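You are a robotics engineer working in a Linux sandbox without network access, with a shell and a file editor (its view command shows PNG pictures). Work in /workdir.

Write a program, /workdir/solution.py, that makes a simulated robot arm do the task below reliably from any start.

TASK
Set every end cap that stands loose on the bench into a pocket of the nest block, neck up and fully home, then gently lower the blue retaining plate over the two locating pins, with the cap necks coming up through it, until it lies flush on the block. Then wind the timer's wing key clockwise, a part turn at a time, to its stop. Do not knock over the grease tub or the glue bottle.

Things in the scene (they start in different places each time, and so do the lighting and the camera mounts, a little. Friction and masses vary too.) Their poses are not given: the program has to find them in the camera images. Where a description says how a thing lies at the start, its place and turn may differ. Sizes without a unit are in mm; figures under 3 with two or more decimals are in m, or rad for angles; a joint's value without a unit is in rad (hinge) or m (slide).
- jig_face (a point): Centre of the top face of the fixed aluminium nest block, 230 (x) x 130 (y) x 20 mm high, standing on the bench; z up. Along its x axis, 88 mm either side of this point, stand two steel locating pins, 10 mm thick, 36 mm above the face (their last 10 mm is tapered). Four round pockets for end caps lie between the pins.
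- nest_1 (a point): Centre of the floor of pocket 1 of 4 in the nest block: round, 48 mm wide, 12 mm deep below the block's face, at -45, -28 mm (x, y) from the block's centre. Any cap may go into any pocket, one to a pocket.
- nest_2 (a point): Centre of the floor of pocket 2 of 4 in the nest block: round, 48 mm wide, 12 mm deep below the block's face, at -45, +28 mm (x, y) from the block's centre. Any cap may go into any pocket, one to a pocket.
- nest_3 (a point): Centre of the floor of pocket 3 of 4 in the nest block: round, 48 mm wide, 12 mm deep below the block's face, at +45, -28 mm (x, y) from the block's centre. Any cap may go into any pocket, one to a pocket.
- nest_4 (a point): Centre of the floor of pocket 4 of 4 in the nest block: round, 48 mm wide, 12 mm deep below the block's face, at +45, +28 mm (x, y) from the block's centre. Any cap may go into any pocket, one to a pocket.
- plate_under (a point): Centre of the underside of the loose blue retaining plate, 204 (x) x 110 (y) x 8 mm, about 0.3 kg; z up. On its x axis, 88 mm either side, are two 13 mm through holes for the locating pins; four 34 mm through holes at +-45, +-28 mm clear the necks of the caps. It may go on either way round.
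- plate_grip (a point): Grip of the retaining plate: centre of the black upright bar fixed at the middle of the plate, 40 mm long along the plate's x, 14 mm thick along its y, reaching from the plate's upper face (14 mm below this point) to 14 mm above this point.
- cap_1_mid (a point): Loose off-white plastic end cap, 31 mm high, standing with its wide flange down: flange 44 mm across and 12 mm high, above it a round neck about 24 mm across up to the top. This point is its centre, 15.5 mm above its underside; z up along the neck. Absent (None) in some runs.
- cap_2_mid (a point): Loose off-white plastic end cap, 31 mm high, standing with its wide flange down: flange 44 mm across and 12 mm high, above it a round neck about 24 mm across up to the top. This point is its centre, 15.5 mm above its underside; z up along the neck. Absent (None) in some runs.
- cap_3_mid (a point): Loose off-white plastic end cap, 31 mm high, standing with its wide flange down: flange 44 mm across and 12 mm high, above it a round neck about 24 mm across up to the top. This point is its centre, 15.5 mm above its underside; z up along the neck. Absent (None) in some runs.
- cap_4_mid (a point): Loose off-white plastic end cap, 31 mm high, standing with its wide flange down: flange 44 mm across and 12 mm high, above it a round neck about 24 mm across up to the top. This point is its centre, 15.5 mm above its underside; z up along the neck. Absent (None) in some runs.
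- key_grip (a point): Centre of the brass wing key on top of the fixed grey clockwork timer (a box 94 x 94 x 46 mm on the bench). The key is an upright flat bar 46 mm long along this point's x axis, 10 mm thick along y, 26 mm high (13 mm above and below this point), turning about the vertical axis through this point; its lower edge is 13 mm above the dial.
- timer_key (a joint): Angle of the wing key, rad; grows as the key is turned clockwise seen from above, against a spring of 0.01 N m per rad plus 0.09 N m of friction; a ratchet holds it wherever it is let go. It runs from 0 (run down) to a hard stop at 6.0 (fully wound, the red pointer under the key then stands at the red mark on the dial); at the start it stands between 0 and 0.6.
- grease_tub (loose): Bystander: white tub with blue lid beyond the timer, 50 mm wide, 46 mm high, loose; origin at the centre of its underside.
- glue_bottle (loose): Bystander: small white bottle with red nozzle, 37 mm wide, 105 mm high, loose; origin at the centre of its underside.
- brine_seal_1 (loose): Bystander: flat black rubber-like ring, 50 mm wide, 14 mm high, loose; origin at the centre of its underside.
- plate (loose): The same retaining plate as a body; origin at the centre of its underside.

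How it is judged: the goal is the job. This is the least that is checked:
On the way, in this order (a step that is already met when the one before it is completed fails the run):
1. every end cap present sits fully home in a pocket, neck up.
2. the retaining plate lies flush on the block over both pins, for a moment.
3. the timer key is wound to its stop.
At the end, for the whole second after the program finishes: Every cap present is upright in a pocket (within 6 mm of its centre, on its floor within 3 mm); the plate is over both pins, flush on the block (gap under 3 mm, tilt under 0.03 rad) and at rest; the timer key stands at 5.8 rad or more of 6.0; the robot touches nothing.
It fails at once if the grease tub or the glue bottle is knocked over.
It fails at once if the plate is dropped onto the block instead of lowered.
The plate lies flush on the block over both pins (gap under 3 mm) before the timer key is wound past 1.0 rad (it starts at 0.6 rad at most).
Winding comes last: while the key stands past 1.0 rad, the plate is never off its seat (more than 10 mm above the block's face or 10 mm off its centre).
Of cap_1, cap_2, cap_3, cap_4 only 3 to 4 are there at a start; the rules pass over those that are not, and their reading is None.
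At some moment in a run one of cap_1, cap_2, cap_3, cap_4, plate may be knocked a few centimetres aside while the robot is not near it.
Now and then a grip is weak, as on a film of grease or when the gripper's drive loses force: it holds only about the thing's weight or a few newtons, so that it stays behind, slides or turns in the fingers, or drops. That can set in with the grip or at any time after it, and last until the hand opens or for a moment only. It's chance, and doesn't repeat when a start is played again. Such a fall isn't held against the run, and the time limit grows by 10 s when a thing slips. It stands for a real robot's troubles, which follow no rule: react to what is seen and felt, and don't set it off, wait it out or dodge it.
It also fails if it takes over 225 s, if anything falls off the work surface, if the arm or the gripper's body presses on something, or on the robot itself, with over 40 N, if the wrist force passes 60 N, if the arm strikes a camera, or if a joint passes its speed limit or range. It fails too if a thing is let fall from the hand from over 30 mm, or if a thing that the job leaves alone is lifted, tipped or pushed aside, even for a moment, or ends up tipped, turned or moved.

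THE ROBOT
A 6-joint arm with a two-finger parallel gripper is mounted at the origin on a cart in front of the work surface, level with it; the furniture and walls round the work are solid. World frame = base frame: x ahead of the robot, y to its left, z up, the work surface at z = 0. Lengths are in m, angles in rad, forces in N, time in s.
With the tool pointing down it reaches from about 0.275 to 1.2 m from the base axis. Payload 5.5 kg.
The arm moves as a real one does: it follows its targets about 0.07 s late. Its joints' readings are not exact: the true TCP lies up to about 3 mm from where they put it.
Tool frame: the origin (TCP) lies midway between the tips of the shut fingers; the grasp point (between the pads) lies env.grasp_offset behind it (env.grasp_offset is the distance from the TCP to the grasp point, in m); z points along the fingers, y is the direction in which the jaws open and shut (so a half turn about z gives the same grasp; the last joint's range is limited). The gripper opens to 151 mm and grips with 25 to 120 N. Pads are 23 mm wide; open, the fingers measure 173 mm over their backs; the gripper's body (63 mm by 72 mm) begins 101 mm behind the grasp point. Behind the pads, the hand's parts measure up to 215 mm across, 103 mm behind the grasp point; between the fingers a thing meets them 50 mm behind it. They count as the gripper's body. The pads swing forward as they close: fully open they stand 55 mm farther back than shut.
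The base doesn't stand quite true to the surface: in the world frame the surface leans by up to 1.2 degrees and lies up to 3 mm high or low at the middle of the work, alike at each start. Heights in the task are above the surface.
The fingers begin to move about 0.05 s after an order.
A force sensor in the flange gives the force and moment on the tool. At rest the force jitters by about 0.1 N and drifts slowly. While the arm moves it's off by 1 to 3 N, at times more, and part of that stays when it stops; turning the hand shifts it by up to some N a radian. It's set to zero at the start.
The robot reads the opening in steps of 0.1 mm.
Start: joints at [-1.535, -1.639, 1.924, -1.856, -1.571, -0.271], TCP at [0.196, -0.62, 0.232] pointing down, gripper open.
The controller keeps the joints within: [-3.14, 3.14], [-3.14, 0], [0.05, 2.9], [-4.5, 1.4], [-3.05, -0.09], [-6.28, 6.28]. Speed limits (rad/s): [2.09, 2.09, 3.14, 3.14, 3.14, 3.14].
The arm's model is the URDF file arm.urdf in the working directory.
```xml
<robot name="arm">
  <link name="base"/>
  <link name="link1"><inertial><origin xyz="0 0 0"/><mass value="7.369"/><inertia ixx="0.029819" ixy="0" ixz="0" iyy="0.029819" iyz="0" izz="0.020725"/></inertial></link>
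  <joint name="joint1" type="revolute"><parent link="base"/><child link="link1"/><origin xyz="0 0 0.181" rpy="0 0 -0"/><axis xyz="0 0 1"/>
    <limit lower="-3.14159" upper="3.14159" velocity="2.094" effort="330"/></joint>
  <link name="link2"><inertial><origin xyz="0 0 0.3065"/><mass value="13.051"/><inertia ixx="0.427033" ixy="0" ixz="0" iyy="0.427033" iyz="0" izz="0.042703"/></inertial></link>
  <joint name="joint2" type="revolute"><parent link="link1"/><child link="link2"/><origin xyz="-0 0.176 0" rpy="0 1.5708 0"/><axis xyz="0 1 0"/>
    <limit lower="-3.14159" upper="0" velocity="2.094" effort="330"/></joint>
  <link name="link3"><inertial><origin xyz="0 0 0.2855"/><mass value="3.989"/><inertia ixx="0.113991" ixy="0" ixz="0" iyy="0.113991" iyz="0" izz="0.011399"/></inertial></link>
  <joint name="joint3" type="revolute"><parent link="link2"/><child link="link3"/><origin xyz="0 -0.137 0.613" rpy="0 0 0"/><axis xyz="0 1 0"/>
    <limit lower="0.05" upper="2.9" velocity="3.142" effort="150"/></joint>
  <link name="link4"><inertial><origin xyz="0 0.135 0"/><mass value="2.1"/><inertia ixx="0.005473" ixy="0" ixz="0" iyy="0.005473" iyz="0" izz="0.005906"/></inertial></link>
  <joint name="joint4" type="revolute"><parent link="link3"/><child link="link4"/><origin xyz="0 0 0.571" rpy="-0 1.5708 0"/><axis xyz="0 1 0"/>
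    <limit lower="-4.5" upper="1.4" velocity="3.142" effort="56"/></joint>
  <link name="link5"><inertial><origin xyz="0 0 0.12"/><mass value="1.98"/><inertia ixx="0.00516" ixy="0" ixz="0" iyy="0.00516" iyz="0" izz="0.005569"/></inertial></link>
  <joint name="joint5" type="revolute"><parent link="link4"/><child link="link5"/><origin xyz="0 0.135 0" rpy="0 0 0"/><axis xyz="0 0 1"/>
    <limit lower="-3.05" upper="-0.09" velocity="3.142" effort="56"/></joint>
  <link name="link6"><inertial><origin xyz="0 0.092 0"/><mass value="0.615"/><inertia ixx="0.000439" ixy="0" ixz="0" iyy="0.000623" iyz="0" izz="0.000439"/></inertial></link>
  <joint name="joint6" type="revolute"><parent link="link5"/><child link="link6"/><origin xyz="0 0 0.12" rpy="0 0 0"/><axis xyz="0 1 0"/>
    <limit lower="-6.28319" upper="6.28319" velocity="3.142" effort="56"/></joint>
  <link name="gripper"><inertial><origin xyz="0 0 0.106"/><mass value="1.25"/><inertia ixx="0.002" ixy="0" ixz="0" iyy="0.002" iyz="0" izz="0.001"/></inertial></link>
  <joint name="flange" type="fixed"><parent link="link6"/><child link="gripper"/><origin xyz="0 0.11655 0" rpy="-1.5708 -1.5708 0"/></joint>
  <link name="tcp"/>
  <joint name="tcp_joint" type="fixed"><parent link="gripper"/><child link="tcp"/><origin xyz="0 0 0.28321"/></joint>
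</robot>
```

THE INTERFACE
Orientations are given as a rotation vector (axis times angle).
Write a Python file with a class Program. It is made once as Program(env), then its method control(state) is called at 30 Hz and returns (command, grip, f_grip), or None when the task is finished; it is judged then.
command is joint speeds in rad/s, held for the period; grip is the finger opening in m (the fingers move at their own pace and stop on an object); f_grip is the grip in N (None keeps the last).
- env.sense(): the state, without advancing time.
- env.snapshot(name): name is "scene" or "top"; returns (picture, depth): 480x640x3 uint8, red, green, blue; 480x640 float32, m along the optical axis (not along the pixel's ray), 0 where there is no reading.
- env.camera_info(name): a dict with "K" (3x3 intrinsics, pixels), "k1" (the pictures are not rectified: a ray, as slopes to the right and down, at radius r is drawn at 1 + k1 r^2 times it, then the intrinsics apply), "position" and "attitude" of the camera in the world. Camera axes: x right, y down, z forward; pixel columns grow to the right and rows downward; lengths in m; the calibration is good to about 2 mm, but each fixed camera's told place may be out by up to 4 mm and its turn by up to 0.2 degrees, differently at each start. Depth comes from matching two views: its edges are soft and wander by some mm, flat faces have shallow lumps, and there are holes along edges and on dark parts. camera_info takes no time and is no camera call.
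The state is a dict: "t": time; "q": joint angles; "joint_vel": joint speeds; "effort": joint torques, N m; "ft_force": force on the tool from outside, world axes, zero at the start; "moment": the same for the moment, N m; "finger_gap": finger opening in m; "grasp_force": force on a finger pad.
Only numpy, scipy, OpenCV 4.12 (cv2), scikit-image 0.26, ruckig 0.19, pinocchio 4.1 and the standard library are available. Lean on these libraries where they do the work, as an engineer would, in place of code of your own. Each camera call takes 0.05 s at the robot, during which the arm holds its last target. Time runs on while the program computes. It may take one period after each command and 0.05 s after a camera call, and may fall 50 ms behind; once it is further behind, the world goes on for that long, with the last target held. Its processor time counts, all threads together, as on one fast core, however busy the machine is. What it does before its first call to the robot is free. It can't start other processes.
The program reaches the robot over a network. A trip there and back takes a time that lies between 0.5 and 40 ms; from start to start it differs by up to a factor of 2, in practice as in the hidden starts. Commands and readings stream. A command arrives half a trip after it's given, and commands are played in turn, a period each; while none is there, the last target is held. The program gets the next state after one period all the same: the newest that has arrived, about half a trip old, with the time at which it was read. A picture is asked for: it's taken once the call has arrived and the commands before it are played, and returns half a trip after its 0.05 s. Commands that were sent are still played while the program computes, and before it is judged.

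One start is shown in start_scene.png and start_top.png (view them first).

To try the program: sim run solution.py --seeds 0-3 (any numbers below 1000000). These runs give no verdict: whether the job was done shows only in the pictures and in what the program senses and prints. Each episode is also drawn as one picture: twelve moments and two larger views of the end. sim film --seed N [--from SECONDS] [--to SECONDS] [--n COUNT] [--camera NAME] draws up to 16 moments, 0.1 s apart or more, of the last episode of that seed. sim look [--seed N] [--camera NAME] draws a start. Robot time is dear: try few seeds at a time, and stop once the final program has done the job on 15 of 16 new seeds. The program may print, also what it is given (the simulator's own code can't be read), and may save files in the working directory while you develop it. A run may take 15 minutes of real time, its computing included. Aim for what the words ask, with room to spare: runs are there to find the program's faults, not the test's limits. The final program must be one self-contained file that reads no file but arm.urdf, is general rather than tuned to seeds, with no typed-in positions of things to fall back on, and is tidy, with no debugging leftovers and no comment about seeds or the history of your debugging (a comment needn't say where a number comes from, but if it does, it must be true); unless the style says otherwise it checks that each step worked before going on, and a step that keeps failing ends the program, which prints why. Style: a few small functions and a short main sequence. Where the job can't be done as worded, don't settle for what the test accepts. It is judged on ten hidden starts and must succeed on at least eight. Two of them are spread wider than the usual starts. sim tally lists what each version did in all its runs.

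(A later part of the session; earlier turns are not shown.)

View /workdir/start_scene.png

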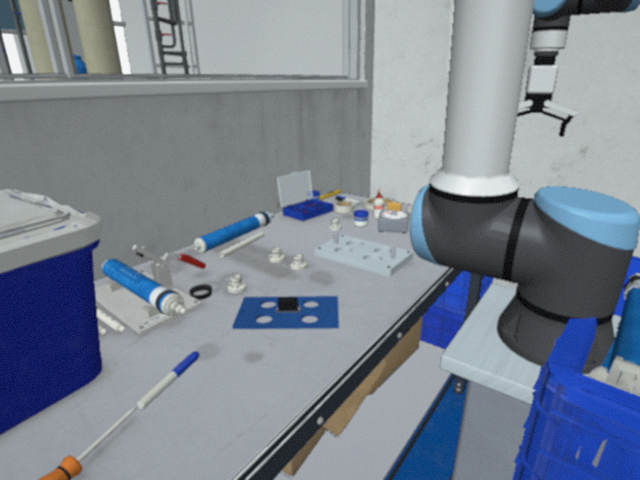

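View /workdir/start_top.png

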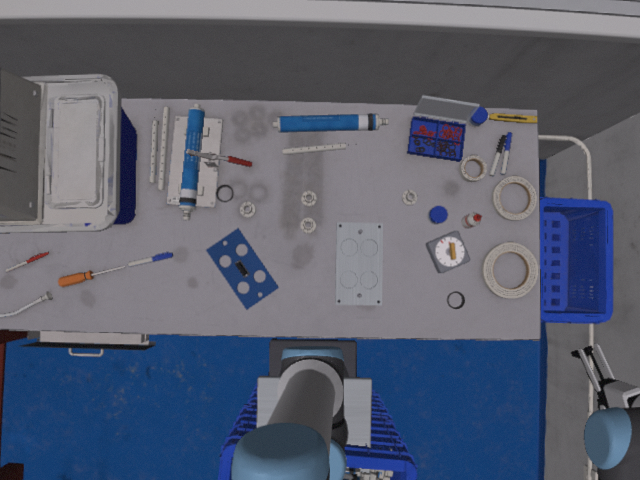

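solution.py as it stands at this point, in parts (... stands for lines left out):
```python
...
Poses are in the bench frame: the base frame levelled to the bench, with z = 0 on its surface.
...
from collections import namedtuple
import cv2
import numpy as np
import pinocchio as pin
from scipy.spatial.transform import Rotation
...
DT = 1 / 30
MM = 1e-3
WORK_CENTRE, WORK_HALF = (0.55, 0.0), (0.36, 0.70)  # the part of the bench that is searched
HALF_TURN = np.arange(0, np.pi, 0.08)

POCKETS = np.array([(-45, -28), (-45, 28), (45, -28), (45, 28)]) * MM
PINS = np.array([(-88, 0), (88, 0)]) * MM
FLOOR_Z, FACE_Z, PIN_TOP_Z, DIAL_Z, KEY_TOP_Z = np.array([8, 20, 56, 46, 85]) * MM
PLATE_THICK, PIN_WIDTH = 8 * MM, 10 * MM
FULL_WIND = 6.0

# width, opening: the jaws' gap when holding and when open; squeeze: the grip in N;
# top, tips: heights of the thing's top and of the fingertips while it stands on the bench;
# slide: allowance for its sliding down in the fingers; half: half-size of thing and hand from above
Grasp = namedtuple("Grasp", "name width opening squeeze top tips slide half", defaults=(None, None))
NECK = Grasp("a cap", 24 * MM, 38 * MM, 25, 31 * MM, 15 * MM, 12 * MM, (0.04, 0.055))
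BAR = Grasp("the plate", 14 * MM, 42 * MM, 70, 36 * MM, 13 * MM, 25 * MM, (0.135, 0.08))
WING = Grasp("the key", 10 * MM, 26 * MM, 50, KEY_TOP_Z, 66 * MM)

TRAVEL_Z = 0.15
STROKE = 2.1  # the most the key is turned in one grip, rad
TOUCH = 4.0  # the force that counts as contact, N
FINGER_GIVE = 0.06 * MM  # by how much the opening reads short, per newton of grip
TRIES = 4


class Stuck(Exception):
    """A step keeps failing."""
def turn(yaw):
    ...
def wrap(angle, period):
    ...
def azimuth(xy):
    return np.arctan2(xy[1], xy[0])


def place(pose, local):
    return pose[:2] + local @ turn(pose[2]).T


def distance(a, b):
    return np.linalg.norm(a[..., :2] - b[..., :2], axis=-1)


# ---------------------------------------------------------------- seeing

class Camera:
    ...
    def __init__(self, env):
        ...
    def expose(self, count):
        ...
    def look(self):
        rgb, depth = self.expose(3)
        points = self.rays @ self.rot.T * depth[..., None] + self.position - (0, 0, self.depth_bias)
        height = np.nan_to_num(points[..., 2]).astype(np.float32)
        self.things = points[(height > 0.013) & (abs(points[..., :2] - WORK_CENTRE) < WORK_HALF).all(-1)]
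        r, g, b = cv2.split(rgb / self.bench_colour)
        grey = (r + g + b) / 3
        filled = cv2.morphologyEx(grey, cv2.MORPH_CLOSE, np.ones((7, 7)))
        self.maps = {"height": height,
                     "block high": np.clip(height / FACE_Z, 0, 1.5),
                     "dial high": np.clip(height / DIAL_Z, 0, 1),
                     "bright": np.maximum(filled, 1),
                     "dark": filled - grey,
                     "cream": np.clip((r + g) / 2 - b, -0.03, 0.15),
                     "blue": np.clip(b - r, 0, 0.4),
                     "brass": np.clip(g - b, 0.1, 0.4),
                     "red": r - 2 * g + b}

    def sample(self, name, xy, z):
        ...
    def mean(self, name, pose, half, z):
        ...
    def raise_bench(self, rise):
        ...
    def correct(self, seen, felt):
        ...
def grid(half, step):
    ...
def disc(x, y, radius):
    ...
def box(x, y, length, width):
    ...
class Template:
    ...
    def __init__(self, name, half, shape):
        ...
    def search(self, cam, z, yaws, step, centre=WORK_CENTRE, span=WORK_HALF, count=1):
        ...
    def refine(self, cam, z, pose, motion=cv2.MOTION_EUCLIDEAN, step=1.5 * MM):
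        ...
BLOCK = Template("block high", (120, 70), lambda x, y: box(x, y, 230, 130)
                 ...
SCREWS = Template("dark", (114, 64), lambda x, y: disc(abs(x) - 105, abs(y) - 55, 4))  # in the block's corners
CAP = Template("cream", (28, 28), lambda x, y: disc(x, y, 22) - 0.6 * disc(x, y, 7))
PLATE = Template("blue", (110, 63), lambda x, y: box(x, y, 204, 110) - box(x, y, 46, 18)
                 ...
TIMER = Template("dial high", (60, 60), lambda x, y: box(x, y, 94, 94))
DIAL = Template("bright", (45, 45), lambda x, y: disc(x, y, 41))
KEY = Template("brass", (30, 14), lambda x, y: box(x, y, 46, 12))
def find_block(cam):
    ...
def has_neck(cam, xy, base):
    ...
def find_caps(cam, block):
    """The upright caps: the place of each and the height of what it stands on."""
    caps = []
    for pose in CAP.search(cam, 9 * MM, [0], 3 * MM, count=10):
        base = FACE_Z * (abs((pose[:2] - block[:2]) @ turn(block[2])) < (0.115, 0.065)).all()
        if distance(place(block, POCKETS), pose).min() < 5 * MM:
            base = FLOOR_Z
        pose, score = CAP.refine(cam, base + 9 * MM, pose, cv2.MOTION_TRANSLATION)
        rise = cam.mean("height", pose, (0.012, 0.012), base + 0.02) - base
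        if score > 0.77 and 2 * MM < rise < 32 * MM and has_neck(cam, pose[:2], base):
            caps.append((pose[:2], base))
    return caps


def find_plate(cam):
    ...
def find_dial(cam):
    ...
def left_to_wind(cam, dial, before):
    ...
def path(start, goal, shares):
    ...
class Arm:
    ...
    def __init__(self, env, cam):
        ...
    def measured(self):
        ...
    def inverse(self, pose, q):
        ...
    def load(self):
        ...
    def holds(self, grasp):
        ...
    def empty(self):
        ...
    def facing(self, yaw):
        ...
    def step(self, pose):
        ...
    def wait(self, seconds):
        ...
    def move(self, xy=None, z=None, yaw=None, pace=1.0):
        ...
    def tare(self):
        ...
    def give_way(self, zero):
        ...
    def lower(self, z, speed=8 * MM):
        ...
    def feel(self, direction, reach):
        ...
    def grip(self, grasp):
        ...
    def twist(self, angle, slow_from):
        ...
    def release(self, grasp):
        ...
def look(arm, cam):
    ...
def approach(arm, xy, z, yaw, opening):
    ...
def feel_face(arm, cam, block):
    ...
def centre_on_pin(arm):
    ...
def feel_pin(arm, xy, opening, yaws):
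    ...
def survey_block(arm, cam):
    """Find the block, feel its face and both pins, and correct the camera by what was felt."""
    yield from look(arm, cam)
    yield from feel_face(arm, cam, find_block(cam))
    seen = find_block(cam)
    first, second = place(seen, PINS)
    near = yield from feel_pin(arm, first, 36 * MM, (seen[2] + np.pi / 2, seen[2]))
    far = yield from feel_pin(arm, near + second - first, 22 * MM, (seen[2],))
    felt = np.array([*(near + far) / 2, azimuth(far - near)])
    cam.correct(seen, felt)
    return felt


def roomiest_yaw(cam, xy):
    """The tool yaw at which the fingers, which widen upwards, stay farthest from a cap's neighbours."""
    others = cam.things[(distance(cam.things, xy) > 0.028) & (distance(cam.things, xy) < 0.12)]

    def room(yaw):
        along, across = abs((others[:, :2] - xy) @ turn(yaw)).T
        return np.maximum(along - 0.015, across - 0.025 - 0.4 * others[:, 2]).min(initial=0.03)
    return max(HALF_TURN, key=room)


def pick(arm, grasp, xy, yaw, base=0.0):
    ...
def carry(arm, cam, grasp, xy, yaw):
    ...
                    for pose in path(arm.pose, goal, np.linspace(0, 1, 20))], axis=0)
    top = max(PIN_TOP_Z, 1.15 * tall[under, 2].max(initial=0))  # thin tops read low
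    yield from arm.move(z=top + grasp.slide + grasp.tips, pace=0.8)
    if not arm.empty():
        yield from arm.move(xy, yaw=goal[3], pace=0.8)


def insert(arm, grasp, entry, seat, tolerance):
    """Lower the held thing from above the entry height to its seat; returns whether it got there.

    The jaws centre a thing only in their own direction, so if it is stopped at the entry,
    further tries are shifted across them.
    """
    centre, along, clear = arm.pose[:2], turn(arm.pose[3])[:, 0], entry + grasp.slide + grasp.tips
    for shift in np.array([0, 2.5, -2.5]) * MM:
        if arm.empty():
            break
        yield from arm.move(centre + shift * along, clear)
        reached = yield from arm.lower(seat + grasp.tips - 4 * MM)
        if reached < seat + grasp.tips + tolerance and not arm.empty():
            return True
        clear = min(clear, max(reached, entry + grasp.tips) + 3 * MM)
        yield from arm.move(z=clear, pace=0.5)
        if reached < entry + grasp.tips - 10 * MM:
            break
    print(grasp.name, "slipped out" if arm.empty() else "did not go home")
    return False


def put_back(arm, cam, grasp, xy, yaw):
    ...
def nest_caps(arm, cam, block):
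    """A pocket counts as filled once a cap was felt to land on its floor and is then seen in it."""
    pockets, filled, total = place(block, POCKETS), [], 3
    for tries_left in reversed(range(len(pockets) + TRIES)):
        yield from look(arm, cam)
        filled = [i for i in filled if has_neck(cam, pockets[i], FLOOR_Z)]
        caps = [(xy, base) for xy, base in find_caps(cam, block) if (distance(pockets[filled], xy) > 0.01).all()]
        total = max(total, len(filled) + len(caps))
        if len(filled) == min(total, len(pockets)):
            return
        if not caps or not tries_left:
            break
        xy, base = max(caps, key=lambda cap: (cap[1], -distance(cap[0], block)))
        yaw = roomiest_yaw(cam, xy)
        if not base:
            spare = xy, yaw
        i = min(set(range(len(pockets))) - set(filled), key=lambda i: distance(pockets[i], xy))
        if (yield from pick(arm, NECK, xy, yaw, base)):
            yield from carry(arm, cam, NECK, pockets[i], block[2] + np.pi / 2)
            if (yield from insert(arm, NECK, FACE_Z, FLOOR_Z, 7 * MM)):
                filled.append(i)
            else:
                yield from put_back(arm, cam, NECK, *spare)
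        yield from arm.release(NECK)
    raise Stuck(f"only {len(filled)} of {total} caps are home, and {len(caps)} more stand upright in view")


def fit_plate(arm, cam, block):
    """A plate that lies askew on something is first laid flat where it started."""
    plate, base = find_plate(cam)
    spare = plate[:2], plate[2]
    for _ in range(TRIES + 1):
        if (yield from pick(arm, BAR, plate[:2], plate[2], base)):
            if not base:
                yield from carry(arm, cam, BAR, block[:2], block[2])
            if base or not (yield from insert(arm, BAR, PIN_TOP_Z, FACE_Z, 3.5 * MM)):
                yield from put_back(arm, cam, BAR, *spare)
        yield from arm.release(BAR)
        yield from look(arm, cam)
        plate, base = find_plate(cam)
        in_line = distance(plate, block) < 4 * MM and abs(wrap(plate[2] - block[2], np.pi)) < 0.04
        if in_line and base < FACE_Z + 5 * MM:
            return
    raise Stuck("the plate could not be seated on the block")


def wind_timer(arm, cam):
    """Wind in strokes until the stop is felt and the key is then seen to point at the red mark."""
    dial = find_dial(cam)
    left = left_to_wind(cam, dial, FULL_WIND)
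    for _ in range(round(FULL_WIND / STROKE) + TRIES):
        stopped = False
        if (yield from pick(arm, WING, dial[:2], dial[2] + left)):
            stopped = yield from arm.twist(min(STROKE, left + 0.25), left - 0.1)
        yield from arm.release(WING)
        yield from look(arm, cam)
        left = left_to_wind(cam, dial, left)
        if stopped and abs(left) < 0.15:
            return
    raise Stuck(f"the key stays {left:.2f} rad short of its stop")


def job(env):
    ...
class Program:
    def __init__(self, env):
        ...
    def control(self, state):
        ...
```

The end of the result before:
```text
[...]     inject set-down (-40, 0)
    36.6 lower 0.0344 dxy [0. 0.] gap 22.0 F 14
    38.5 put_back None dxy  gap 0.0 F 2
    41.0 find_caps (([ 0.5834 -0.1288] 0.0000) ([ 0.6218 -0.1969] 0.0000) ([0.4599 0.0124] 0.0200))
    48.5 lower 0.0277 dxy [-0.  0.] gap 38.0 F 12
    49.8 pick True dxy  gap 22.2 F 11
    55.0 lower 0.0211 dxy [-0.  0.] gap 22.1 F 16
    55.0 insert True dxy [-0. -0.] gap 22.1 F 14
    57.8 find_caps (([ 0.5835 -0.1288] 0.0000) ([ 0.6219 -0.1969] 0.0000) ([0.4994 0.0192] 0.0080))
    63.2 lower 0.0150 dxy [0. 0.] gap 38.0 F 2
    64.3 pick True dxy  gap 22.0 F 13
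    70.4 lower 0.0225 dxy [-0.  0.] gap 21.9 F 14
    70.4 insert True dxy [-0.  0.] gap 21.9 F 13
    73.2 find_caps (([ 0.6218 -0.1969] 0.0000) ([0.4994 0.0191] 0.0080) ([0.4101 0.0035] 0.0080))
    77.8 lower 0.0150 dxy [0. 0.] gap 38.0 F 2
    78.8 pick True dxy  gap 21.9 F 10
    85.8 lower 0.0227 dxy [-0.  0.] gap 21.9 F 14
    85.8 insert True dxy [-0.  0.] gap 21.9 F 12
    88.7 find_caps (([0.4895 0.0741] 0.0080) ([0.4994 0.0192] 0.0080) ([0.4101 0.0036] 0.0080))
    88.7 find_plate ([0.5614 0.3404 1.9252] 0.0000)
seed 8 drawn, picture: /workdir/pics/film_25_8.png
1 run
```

```bash
cd /workdir; sim film --seed 8 --from 90.6 --to 91.9 --n 6
```

View /workdir/pics/film_25_8.png

```text
picture: /workdir/pics/part_0_8.png
```

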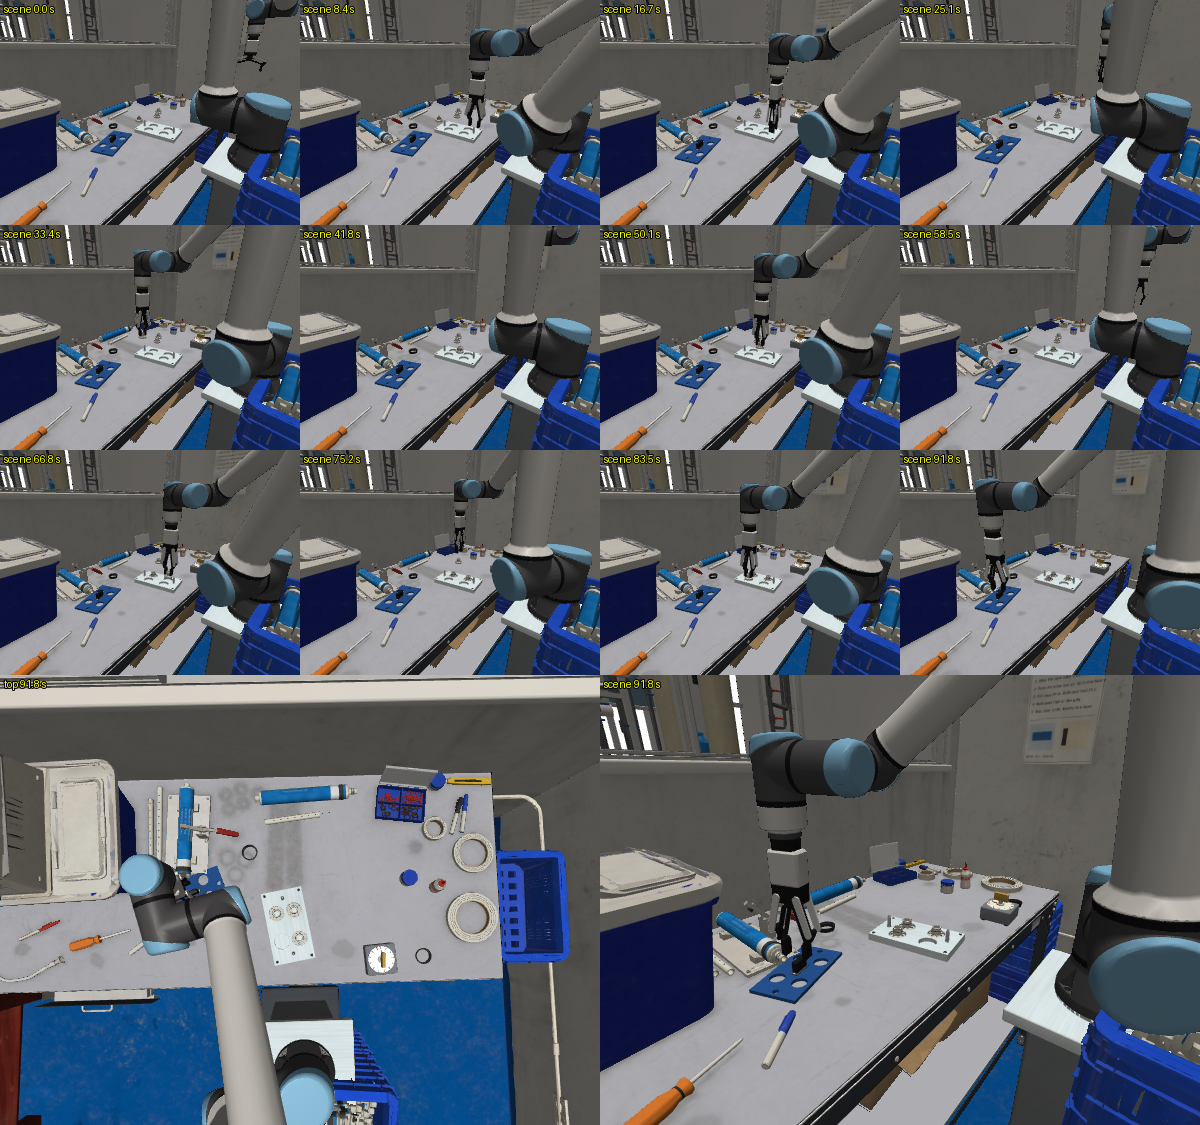

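```bash
cd /workdir; sim film --seed 8 --from 88 --to 88.1 --n 1 --camera top; cat > t6.py <<'E'
exec(open('t3.py').read().split('for i in')[0])
import cv2
ims=[];im2=[]
for i in (8,7,1,6):
    e=Env(i);c=S.Camera(e);c.look();rgb=c.expose(3)[0];g=np.array([.62,.33])+S.grid((.09,.075),.0005)[::-1,::-1];ch=[]
    for k in (2,1,0): c.maps['x']=rgb[...,k].copy();ch.append(c.sample('x',g,.04))
    h=c.sample('height',g,.04)
    ims.append(np.vstack([np.dstack(ch).astype('uint8'),cv2.applyColorMap(np.clip(h/.1*255,0,255).astype('uint8'),cv2.COLORMAP_TURBO)]))
    T=c.things;T=T[(abs(T[:,1]-.34)<.06)&(T[:,0]>.54)&(T[:,0]<.7)]
    print(i,[(round(x,3),round(T[abs(T[:,0]-x)<.004,2].max(initial=0),3).item()) for x in np.arange(.57,.68,.01).tolist()], T[:,2].max())
    if i in(8,7): im2.append(cv2.resize(np.mean([a[0] for a in e.d['scene']],0)[250:360,110:270,::-1].astype('uint8'),(602,414),interpolation=cv2.INTER_CUBIC))
cv2.imwrite('z.png',np.vstack([np.hstack(ims),np.hstack(im2)]))
E
python t6.py
```

View /workdir/z.png

View /workdir/pics/part_0_8.png

```text
picture: /workdir/pics/part_1_8.png
8 [(0.57, 0.018), (0.58, 0.036), (0.59, 0.047), (0.6, 0.051), (0.61, 0.058), (0.62, 0.063), (0.63, 0.064), (0.64, 0.064), (0.65, 0.063), (0.66, 0.061), (0.67, 0.062), (0.68, 0.061)] 0.0645678188178396
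7 [(0.57, 0.0), (0.58, 0.026), (0.59, 0.037), (0.6, 0.041), (0.61, 0.05), (0.62, 0.056), (0.63, 0.058), (0.64, 0.058), (0.65, 0.057), (0.66, 0.056), (0.67, 0.055), (0.68, 0.057)] 0.06068047062712254
1 [(0.57, 0.0), (0.58, 0.038), (0.59, 0.044), (0.6, 0.047), (0.61, 0.056), (0.62, 0.059), (0.63, 0.061), (0.64, 0.062), (0.65, 0.063), (0.66, 0.062), (0.67, 0.061), (0.68, 0.06)] 0.06256509124017196
6 [(0.57, 0.0), (0.58, 0.036), (0.59, 0.041), (0.6, 0.045), (0.61, 0.054), (0.62, 0.059), (0.63, 0.061), (0.64, 0.06), (0.65, 0.059), (0.66, 0.059), (0.67, 0.06), (0.68, 0.06)] 0.06111332104542489
```

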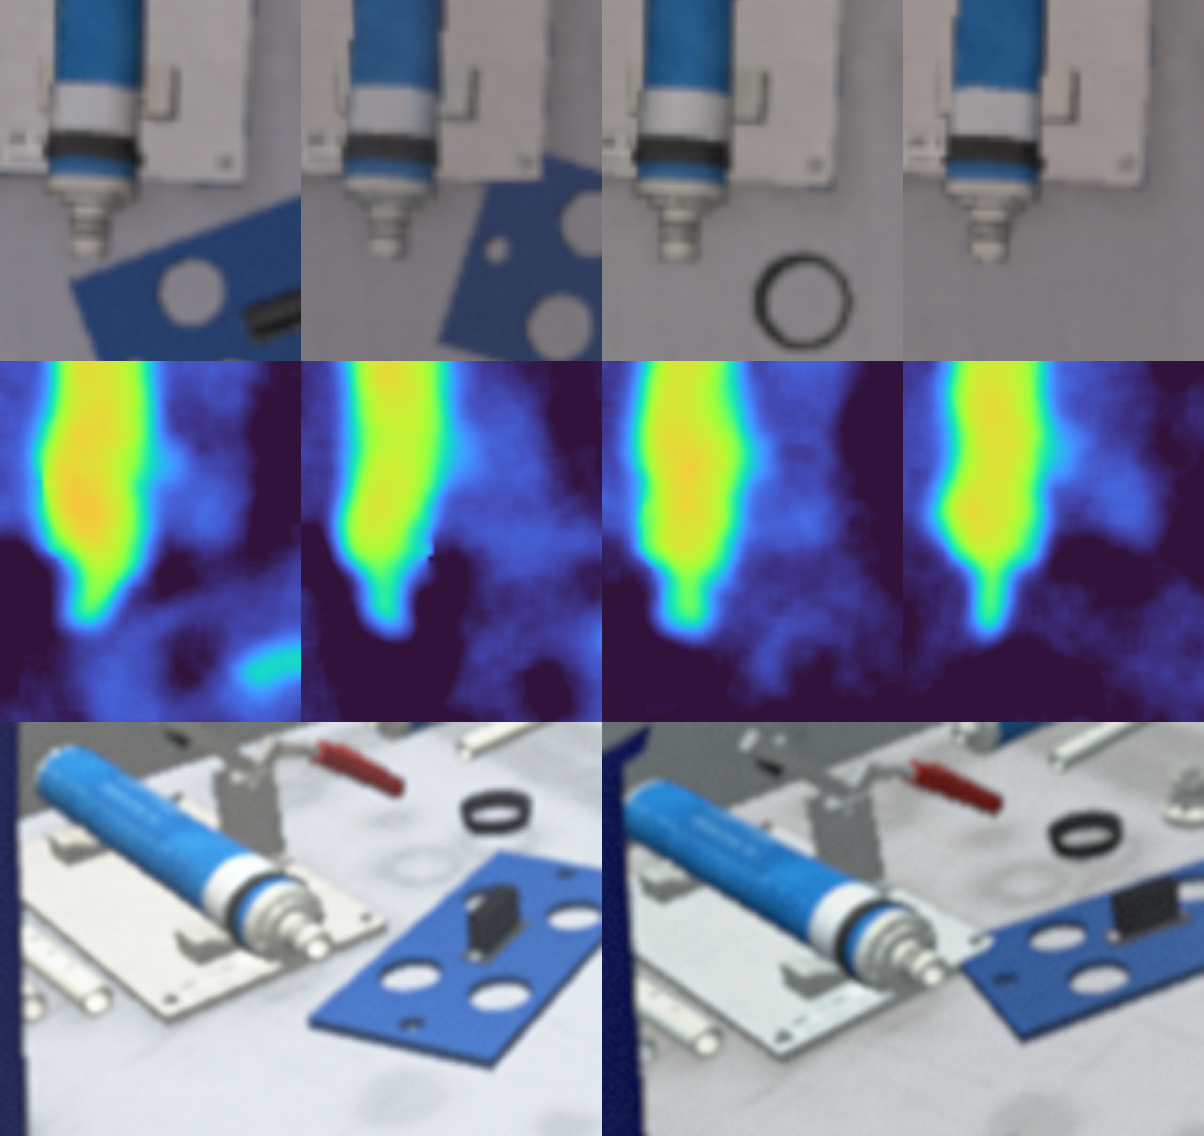

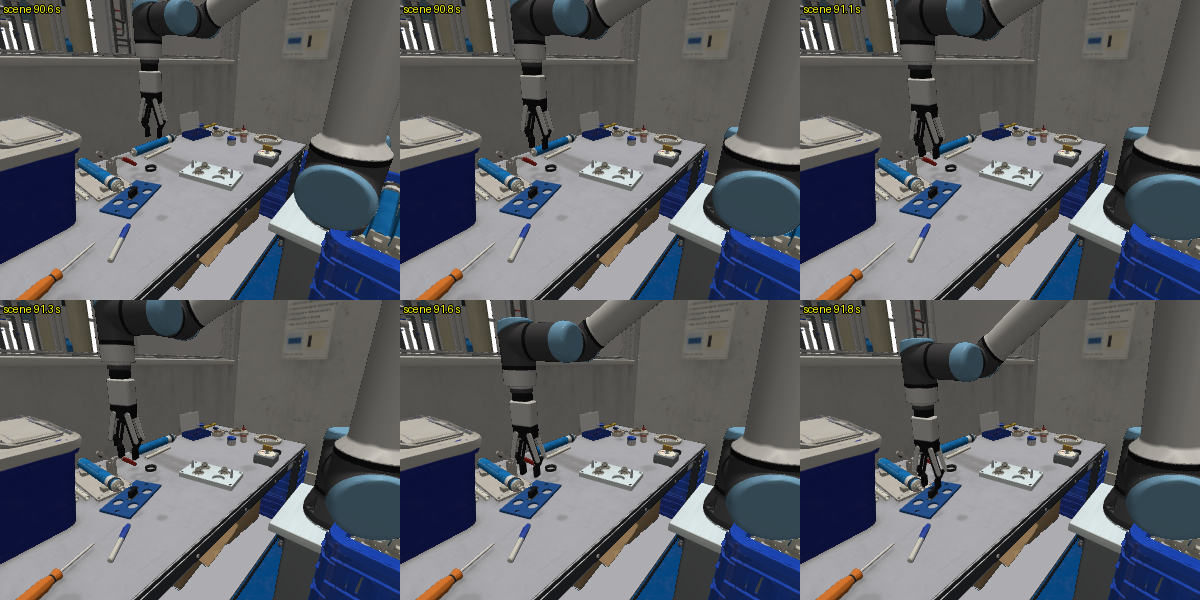

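```bash
cd /workdir; python - <<'E'
s=open('solution.py').read()
def rep(a,b):
    global s
    assert s.count(a)==1,a
    s=s.replace(a,b)
def between(a,b,new):
    global s
    i,j=s.index(a),s.index(b); s=s[:i]+new+s[j:]
between("# width, opening","TRAVEL_Z =",'''# width, opening: the jaws' gap when holding and when open; squeeze: the grip in N;
# top, tips: heights of the thing's top and of the fingertips while it stands on the bench;
# slide: allowance for its sliding down in the fingers; half: half-size of thing and hand from above;
# skew: the tool's yaw less the thing's
Grasp = namedtuple("Grasp", "name width opening squeeze top tips slide half skew", defaults=(None, None, 0))
NECK = Grasp("a cap", 24 * MM, 38 * MM, 25, 31 * MM, 15 * MM, 12 * MM, (0.04, 0.055))
BAR = Grasp("the plate", 14 * MM, 42 * MM, 70, 36 * MM, 13 * MM, 25 * MM, (0.135, 0.08))
BAR_ENDS = BAR._replace(width=40 * MM, opening=54 * MM, half=BAR.half[::-1], skew=np.pi / 2)
WING = Grasp("the key", 10 * MM, 26 * MM, 50, KEY_TOP_Z, 66 * MM)

''')
rep('''        self.things = points[(height > 0.013) & (abs(points[..., :2] - WORK_CENTRE) < WORK_HALF).all(-1)]
''','')
rep('''        self.maps = {"height"''','''        in_work = (abs(points[..., :2] - WORK_CENTRE) < WORK_HALF).all(-1)
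        self.things = points[in_work & ((height > 0.013) | (filled - grey > 0.25))]  # raised, or thin and dark
        self.maps = {"height"''')
rep('''def distance(''','''def within(points, pose, half):
    """Which points lie in a rectangle of this half-size at the pose."""
    return (abs((points[..., :2] - pose[:2]) @ turn(pose[-1])) < half).all(-1)


def distance(''')
rep("base = FACE_Z * (abs((pose[:2] - block[:2]) @ turn(block[2])) < (0.115, 0.065)).all()","base = FACE_Z if within(pose, block, (0.115, 0.065)) else 0.0")
between("def roomiest_yaw","def insert(",'''def room(others, grasp, xy, yaw):
    """How far the open fingers, which widen upwards, stay from the points of other things (up to 15 mm)."""
    along, across = abs((others[:, :2] - xy) @ turn(yaw + grasp.skew)).T
    reach = grasp.opening / 2 + 0.012 + 0.4 * np.maximum(others[:, 2] - 0.03, 0)
    return np.maximum(along - 0.014, across - reach).min(initial=0.015)


def plan_cap(cam, xy):
    """The tool yaw that leaves the most room round a cap."""
    others = cam.things[(distance(cam.things, xy) > 0.028) & (distance(cam.things, xy) < 0.12)]
    return max(HALF_TURN, key=lambda yaw: room(others, NECK, xy, yaw))


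def plan_plate(cam, plate):
    """The roomier grasp for the plate on the bench, and the nearest place where nothing overhangs it."""
    near, outline = cam.things[distance(cam.things, plate) < 0.25], np.array([0.102, 0.055])
    own = within(near, plate, (0.027, 0.014)) | (within(near, plate, outline + 0.006) & (near[:, 2] < 0.028))
    others = near[~own]
    grasp = max((BAR, BAR_ENDS), key=lambda g: room(others, g, plate[:2], plate[2]))
    if not within(others[others[:, 2] > 0.028], plate, outline + 0.008).any():
        return grasp, plate[:2]
    places = sorted(plate[:2] + grid((0.08, 0.08), 0.01).reshape(-1, 2), key=lambda xy: distance(xy, plate))
    return grasp, min(places, key=lambda xy: within(others, (*xy, plate[2]), outline + 0.012).sum())


def pick(arm, cam, grasp, xy, yaw, base=0.0):
    """Come down round a thing and grip it; returns whether it is held.

    A thing that lies up on something is found by touch: the fingers land on it and draw back a little.
    """
    top = cam.things[distance(cam.things, xy) < 0.045, 2].max(initial=base + grasp.top)
    yield from approach(arm, xy, top + (15 if base else 4) * MM, yaw + grasp.skew, grasp.opening)
    reached = yield from arm.lower(grasp.tips, 9 * MM)
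    if reached > grasp.tips:
        yield from arm.move(z=reached + 5 * MM)
    yield from arm.grip(grasp)
    if not arm.holds(grasp):
        print(grasp.name, "was missed")
    return arm.holds(grasp)


def carry(arm, cam, grasp, xy, yaw):
    """Lift the held thing clear of what lies under its way and take it over xy."""
    goal, tall = np.array([*xy, 0, arm.facing(yaw + grasp.skew)]), cam.things[cam.things[:, 2] > 0.045]
    under = np.any([within(tall, pose, grasp.half) for pose in path(arm.pose, goal, np.linspace(0, 1, 20))], axis=0)
    top = max(PIN_TOP_Z, 1.15 * tall[under, 2].max(initial=0))  # thin tops read low
    yield from arm.move(z=top + grasp.slide + grasp.tips, pace=0.8)
    if not arm.empty():
        yield from arm.move(xy, yaw=goal[3], pace=0.8)


''')
rep("yaw = roomiest_yaw(cam, xy)","yaw = plan_cap(cam, xy)")
rep("pick(arm, NECK","pick(arm, cam, NECK")
rep("pick(arm, WING","pick(arm, cam, WING")
between("def fit_plate","        yield from look(arm, cam)\n        plate, base",'''def fit_plate(arm, cam, block):
    """A plate that lies askew on something is first laid flat on the bench again."""
    plate, base = find_plate(cam)
    spare = plate[:2], plate[2]
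    for _ in range(TRIES + 1):
        grasp = BAR
        if not base:
            grasp, clear = plan_plate(cam, plate)
            spare = clear, plate[2]
        if (yield from pick(arm, cam, grasp, plate[:2], plate[2], base)):
            if not base:
                yield from arm.move(z=arm.pose[2] + 3 * MM)
                yield from arm.move(clear, pace=0.5)
                yield from carry(arm, cam, grasp, block[:2], block[2])
            if base or not (yield from insert(arm, grasp, PIN_TOP_Z, FACE_Z, 3.5 * MM)):
                yield from put_back(arm, cam, grasp, *spare)
        yield from arm.release(grasp)
''')
open('solution.py','w').write(s)
E
cat > t7.py <<'E'
import glob,sh,solution as S,numpy as np,time
exec(open('t3.py').read().split('for i in')[0])
for i in range(12):
    c=S.Camera(Env(i));c.look();p,b=S.find_plate(c);t=time.time();g,xy=S.plan_plate(c,p)
    print(i,p,b,g.skew,xy-p[:2],round(time.time()-t,3),[round(S.plan_cap(c,xy),2).item() for xy,_ in S.find_caps(c,S.find_block(c))])
E
python t7.py; sed -i "s/'find_plate',/'find_plate','plan_plate',/" trace.txt; cat solution.py trace.txt inj2.txt > dbg2.py; sed -i "s/'a cap':\[(-40,0)\],'the plate':\[(-10,18)\]/'a cap':[],'the plate':[(-10,18)]/" dbg2.py;  sim run dbg2.py --seeds 8 --film | tail -42
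```

```text
0 [0.4068 0.3151 3.0811] 0.0 0 [0. 0.] 0.003 [0.0, 0.0, 0.0]
1 [0.3948 0.3323 0.1538] 0.0 0 [0. 0.] 0.002 [0.0, 0.0, 0.0]
2 [0.4188 0.3427 2.2036] 0.0 0 [0. 0.] 0.003 [0.0, 0.0, 0.0, 0.0]
3 [0.5019 0.206  1.3439] 0.0 0 [0. 0.] 0.003 [0.0, 0.0, 0.0, 0.0]
4 [0.4052 0.3818 2.9359] 0.0 0 [0. 0.] 0.003 [0.0, 0.0, 0.0, 0.0]
5 [0.4616 0.3463 0.8792] 0.0 0 [0. 0.] 0.005 [0.0, 0.0, 0.0]
6 [0.3835 0.4421 0.9458] 0.0 0 [0. 0.] 0.005 [0.0, 0.16, 0.0, 0.0]
7 [0.562  0.2321 1.2631] 0.0 0 [0. 0.] 0.005 [0.0, 0.0, 0.0]
8 [0.557  0.2654 1.9277] 0.0 0 [-0.01 -0.01] 0.126 [0.0, 0.0, 0.0]
9 [0.4657 0.3497 2.0997] 0.0 0 [0. 0.] 0.003 [0.0, 0.0, 0.0]
10 [0.4014 0.2293 0.3076] 0.0 0 [0. 0.] 0.003 [0.0, 0.0, 0.0]
11 [0.4146 0.2389 2.4141] 0.0 1.5707963267948966 [0. 0.] 0.004 [0.0, 0.0, 0.0, 0.0]
    45.5 lower 0.0150 dxy [0. 0.] gap 38.0 F 3
    46.6 pick True dxy  gap 22.5 F 10
    53.3 lower 0.0224 dxy [-0.  0.] gap 22.4 F 15
    53.3 insert True dxy [-0.  0.] gap 22.4 F 12
    56.0 find_caps (([ 0.6219 -0.1969] 0.0000) ([0.4993 0.0192] 0.0080) ([0.4102 0.0038] 0.0080))
    60.8 lower 0.0150 dxy [0. 0.] gap 38.0 F 3
    61.8 pick True dxy  gap 21.9 F 9
    68.7 lower 0.0227 dxy [-0.  0.] gap 21.9 F 14
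    68.7 insert True dxy [-0.  0.] gap 21.9 F 13
    71.6 find_caps (([0.4895 0.0742] 0.0080) ([0.4102 0.0037] 0.0080) ([0.4993 0.0192] 0.0080))
    71.6 find_plate ([0.5614 0.3405 1.9253] 0.0000)
    71.6 plan_plate ((the plate 0.0400 0.0540 70 0.0360 0.0130 0.0250 (0.0800 0.1350) 1.5708) [0.5214 0.3305])
    80.5 lower 0.0130 dxy [0. 0.] gap 54.0 F 3
    81.6 pick True dxy  gap 37.1 F 18
    inject set-down (-10, 18)
    87.4 lower 0.0680 dxy [-0.  0.] gap 37.0 F 14
    89.1 put_back None dxy  gap 0.0 F 2
    91.7 find_plate ([0.4316 0.1682 0.1741] 0.0000)
    91.7 plan_plate ((the plate 0.0140 0.0420 70 0.0360 0.0130 0.0250 (0.1350 0.0800) 0) [0.4316 0.1682])
    97.9 lower 0.0130 dxy [0. 0.] gap 42.0 F 2
    99.2 pick True dxy  gap 9.9 F 26
    110.0 lower 0.0336 dxy [-0.  0.] gap 9.8 F 13
    110.0 insert True dxy [-0.  0.] gap 9.8 F 12
    112.8 find_plate ([0.4491 0.0393 0.1718] 0.0187)
    112.8 find_dial [ 0.3378 -0.2476  0.35  ]
    112.8 left_to_wind 5.9002
    117.5 lower 0.0660 dxy [0. 0.] gap 26.0 F 3
    118.6 pick True dxy  gap 6.7 F 33
    120.7 twist False dxy [-0.2  0.5] gap 6.7 F 6
    123.0 left_to_wind 3.8188
    127.9 lower 0.0660 dxy [0. 0.] gap 26.0 F 2
    129.0 pick True dxy  gap 6.7 F 24
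    131.0 twist False dxy [-0.3  2.9] gap 6.7 F 17
    135.0 left_to_wind 1.7223
    139.7 lower 0.0660 dxy [0. 0.] gap 26.0 F 2
    140.8 pick True dxy  gap 6.7 F 23
    143.2 twist True dxy [-1.6  1.1] gap 6.6 F 12
    146.1 left_to_wind 0.0178
    done: caps nested, plate seated, timer wound
    saved runs/8387
seed 8 drawn, picture: /workdir/pics/film_26_8.png
1 run
```

```bash
cd /workdir; cat > t8.py <<'E'
exec(open('t3.py').read().split('for i in')[0])
for i in range(12):
    c=S.Camera(Env(i));c.look();p,b=S.find_plate(c);T=c.things
    n=T[S.within(T,p,(.1,.055))&(T[:,2]>.028)];l=abs((n[:,:2]-p[:2])@S.turn(p[2]))
    h=T[(T[:,2]>.11)&(abs(T[:,1])<.48)&(T[:,0]<.8)]
    print(i,len(n),l.max(0,initial=0),len(h),h[:3].round(2).tolist())
E
python t8.py
```

```text
0 23 [0.0144 0.0043] 10190 [[0.67, 0.48, 0.26], [0.66, 0.48, 0.26], [0.66, 0.48, 0.25]]
1 28 [0.0133 0.0059] 11376 [[0.75, 0.35, 0.11], [0.26, 0.03, 0.12], [0.26, 0.03, 0.12]]
2 0 [0. 0.] 11534 [[0.72, 0.48, 0.25], [0.72, 0.48, 0.26], [0.72, 0.48, 0.26]]
3 18 [0.016  0.0049] 11837 [[0.76, 0.48, 0.26], [0.76, 0.48, 0.25], [0.76, 0.48, 0.26]]
4 5 [0.0133 0.0023] 9635 [[0.63, 0.48, 0.25], [0.63, 0.48, 0.26], [0.63, 0.48, 0.25]]
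5 3 [0.0032 0.0011] 11246 [[0.62, 0.48, 0.25], [0.62, 0.48, 0.25], [0.62, 0.48, 0.25]]
6 10 [0.0142 0.0028] 11356 [[0.67, 0.48, 0.25], [0.67, 0.48, 0.25], [0.67, 0.48, 0.26]]
7 4 [0.009  0.0065] 12459 [[0.68, 0.48, 0.26], [0.68, 0.48, 0.26], [0.68, 0.48, 0.25]]
8 32 [0.0153 0.0075] 11303 [[0.79, 0.48, 0.26], [0.79, 0.48, 0.25], [0.79, 0.48, 0.26]]
9 24 [0.0113 0.0051] 12029 [[0.73, 0.48, 0.26], [0.73, 0.48, 0.26], [0.73, 0.48, 0.26]]
10 27 [0.0153 0.008 ] 9865 [[0.26, 0.03, 0.21], [0.26, 0.03, 0.21], [0.26, 0.03, 0.22]]
11 25 [0.013  0.0053] 11628 [[0.76, 0.34, 0.11], [0.64, 0.48, 0.26], [0.64, 0.48, 0.25]]
```

```bash
cd /workdir; python - <<'E'
s=open('solution.py').read()
a='''        in_work = (abs(points[..., :2] - WORK_CENTRE) < WORK_HALF).all(-1)
        self.things = points[in_work & ((height > 0.013) | (filled - grey > 0.25))]  # raised, or thin and dark
'''
assert a in s
s=s.replace(a,'''        things = points[(height > 0.013) | (filled - grey > 0.25)]  # raised, or thin and dark
        robot = (np.hypot(things[:, 0], things[:, 1]) < 0.3) | (things[:, 2] > 0.35)
        self.things = things[within(things, (*WORK_CENTRE, 0), WORK_HALF) & ~robot]
''')
open('solution.py','w').write(s)
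E
python t7.py | cut -c1-70; python t8.py | cut -c1-100; sim run solution.py --seeds 8 --film;  sim run solution.py --seeds 100-103 --film
```

```text
0 [0.4068 0.3151 3.0811] 0.0 0 [0. 0.] 0.003 [0.0, 0.0, 0.0]
1 [0.3948 0.3323 0.1538] 0.0 0 [0. 0.] 0.002 [0.0, 0.0, 0.0]
2 [0.4188 0.3427 2.2036] 0.0 0 [0. 0.] 0.004 [0.0, 0.0, 0.0, 0.0]
3 [0.5019 0.206  1.3439] 0.0 0 [0. 0.] 0.003 [0.0, 0.0, 0.0, 0.0]
4 [0.4052 0.3818 2.9359] 0.0 0 [0. 0.] 0.002 [0.0, 0.0, 0.0, 0.0]
5 [0.4616 0.3463 0.8792] 0.0 0 [0. 0.] 0.004 [0.0, 0.0, 0.0]
6 [0.3835 0.4421 0.9458] 0.0 0 [0. 0.] 0.002 [0.0, 0.16, 0.0, 0.0]
7 [0.562  0.2321 1.2631] 0.0 0 [0. 0.] 0.002 [0.0, 0.0, 0.0]
8 [0.557  0.2654 1.9277] 0.0 0 [-0.01 -0.01] 0.076 [0.0, 0.0, 0.0]
9 [0.4657 0.3497 2.0997] 0.0 0 [0. 0.] 0.002 [0.0, 0.0, 0.0]
10 [0.4014 0.2293 0.3076] 0.0 0 [0. 0.] 0.002 [0.0, 0.0, 0.0]
11 [0.4146 0.2389 2.4141] 0.0 0 [0. 0.] 0.002 [0.0, 0.0, 0.0, 0.0]
0 23 [0.0144 0.0043] 79 [[0.67, 0.48, 0.26], [0.66, 0.48, 0.26], [0.66, 0.48, 0.25]]
1 28 [0.0133 0.0059] 1 [[0.75, 0.35, 0.11]]
2 0 [0. 0.] 415 [[0.72, 0.48, 0.25], [0.72, 0.48, 0.26], [0.72, 0.48, 0.26]]
3 18 [0.016  0.0049] 132 [[0.76, 0.48, 0.26], [0.76, 0.48, 0.25], [0.76, 0.48, 0.26]]
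4 5 [0.0133 0.0023] 82 [[0.63, 0.48, 0.25], [0.63, 0.48, 0.26], [0.63, 0.48, 0.25]]
5 3 [0.0032 0.0011] 11 [[0.62, 0.48, 0.25], [0.62, 0.48, 0.25], [0.62, 0.48, 0.25]]
6 10 [0.0142 0.0028] 273 [[0.67, 0.48, 0.25], [0.67, 0.48, 0.25], [0.67, 0.48, 0.26]]
7 4 [0.009  0.0065] 313 [[0.68, 0.48, 0.26], [0.68, 0.48, 0.26], [0.68, 0.48, 0.25]]
8 32 [0.0153 0.0075] 458 [[0.79, 0.48, 0.26], [0.79, 0.48, 0.25], [0.79, 0.48, 0.26]]
9 24 [0.0113 0.0051] 175 [[0.73, 0.48, 0.26], [0.73, 0.48, 0.26], [0.73, 0.48, 0.26]]
10 27 [0.0153 0.008 ] 0 []
11 25 [0.013  0.0053] 152 [[0.76, 0.34, 0.11], [0.64, 0.48, 0.26], [0.64, 0.48, 0.25]]
seed 8: ran (132.55 s, 0.86 s of it while the program computed)
  peaks (forces smoothed over 0.04 s; joint_speed as a share of its limit): {'wrist_N': 31.01, 'joint_speed': 0.68}
  printed:
    done: caps nested, plate seated, timer wound
seed 8 drawn, picture: /workdir/pics/film_27_8.png
1 run
seed 100: ran (155.51 s, 0.78 s of it while the program computed)
  peaks (forces smoothed over 0.04 s; joint_speed as a share of its limit): {'wrist_N': 23.64, 'joint_speed': 0.69}
  printed:
    a cap slipped out
    done: caps nested, plate seated, timer wound
seed 101: ran (175.62 s, 1.06 s of it while the program computed)
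  peaks (forces smoothed over 0.04 s; joint_speed as a share of its limit): {'wrist_N': 30.27, 'joint_speed': 0.7}
  printed:
    the plate did not go home
    done: caps nested, plate seated, timer wound
seed 102: ran (140.05 s, 0.78 s of it while the program computed)
  peaks (forces smoothed over 0.04 s; joint_speed as a share of its limit): {'wrist_N': 26.49, 'joint_speed': 0.68}
  printed:
    a cap slipped out
    done: caps nested, plate seated, timer wound
seed 103: ran (129.42 s, 0.68 s of it while the program computed)
  peaks (forces smoothed over 0.04 s; joint_speed as a share of its limit): {'wrist_N': 24.94, 'joint_speed': 0.68}
  printed:
    done: caps nested, plate seated, timer wound
seed 100 drawn, picture: /workdir/pics/film_31_100.png
seed 101 drawn, picture: /workdir/pics/film_31_101.png
seed 102 drawn, picture: /workdir/pics/film_31_102.png
seed 103 drawn, picture: /workdir/pics/film_31_103.png
4 run
```

View /workdir/pics/film_31_101.png

```bash
cd /workdir; sim run solution.py --seeds 104-109 --film
```

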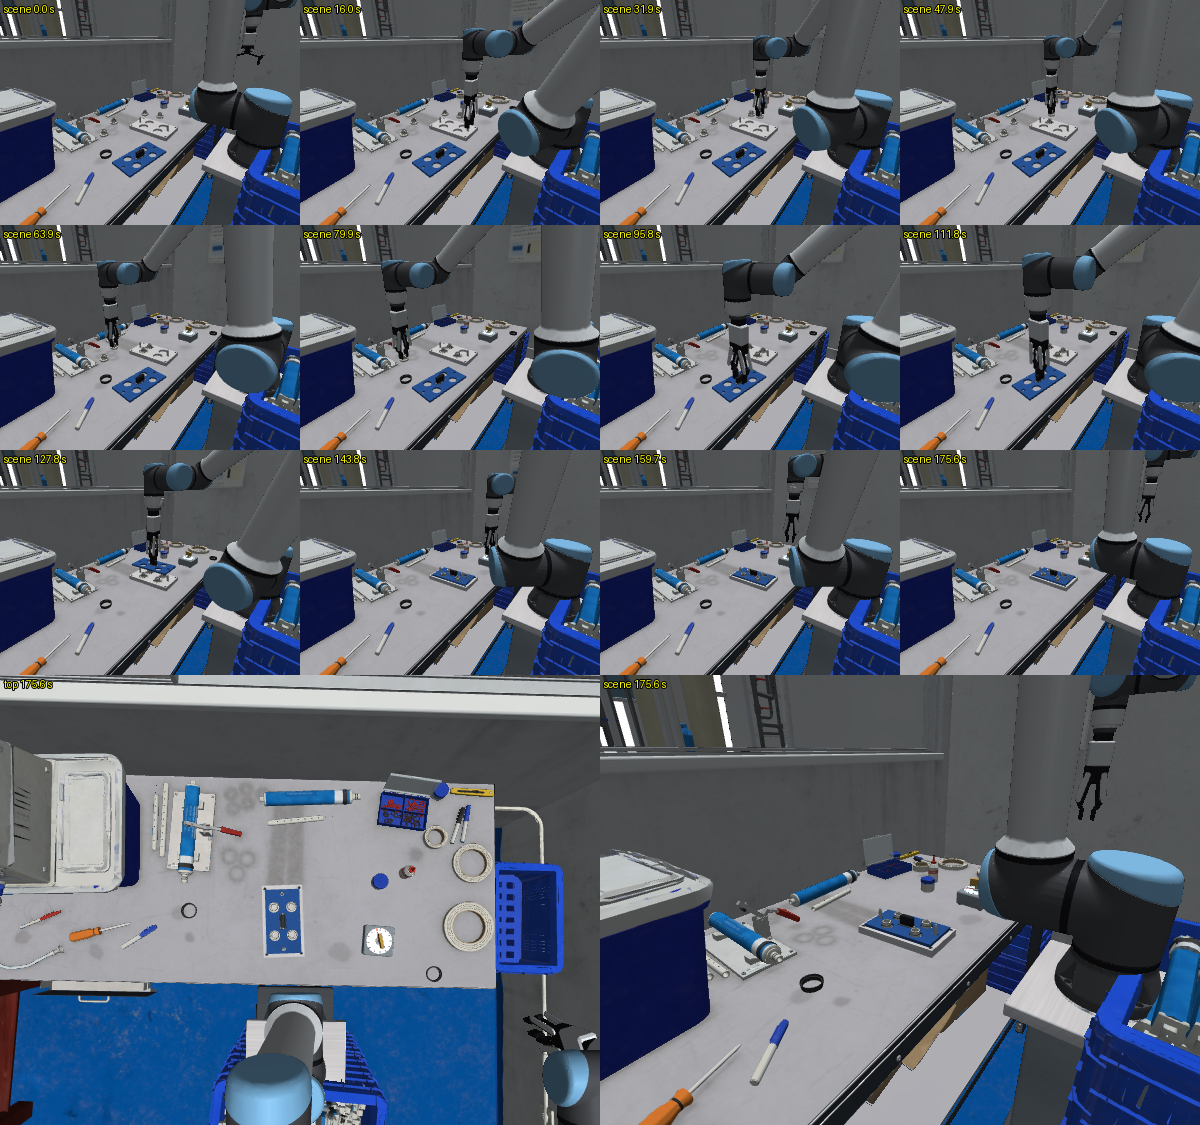

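```text
seed 104: ran (155.07 s, 1.0 s of it while the program computed)
  peaks (forces smoothed over 0.04 s; joint_speed as a share of its limit): {'wrist_N': 22.59, 'joint_speed': 0.69}
  printed:
    a cap slipped out
    done: caps nested, plate seated, timer wound
seed 105: ran (139.74 s, 1.11 s of it while the program computed)
  peaks (forces smoothed over 0.04 s; joint_speed as a share of its limit): {'wrist_N': 26.94, 'joint_speed': 0.7}
  printed:
    a cap slipped out
    done: caps nested, plate seated, timer wound
seed 106: ran (157.62 s, 0.85 s of it while the program computed)
  peaks (forces smoothed over 0.04 s; joint_speed as a share of its limit): {'wrist_N': 23.22, 'joint_speed': 0.7}
  printed:
    the plate did not go home
    done: caps nested, plate seated, timer wound
seed 107: ran (158.11 s, 1.18 s of it while the program computed)
  peaks (forces smoothed over 0.04 s; joint_speed as a share of its limit): {'wrist_N': 22.19, 'joint_speed': 0.69}
  printed:
    the plate did not go home
    done: caps nested, plate seated, timer wound
seed 108: ran (154.52 s, 0.59 s of it while the program computed)
  peaks (forces smoothed over 0.04 s; joint_speed as a share of its limit): {'wrist_N': 27.58, 'joint_speed': 0.7}
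  printed:
    a cap slipped out
    done: caps nested, plate seated, timer wound
seed 109: ran (129.94 s, 1.09 s of it while the program computed)
  peaks (forces smoothed over 0.04 s; joint_speed as a share of its limit): {'wrist_N': 31.19, 'joint_speed': 0.68}
  printed:
    done: caps nested, plate seated, timer wound
seed 104 drawn, picture: /workdir/pics/film_37_104.png
seed 105 drawn, picture: /workdir/pics/film_37_105.png
seed 106 drawn, picture: /workdir/pics/film_37_106.png
seed 107 drawn, picture: /workdir/pics/film_37_107.png
seed 108 drawn, picture: /workdir/pics/film_37_108.png
seed 109 drawn, picture: /workdir/pics/film_37_109.png
6 run
```

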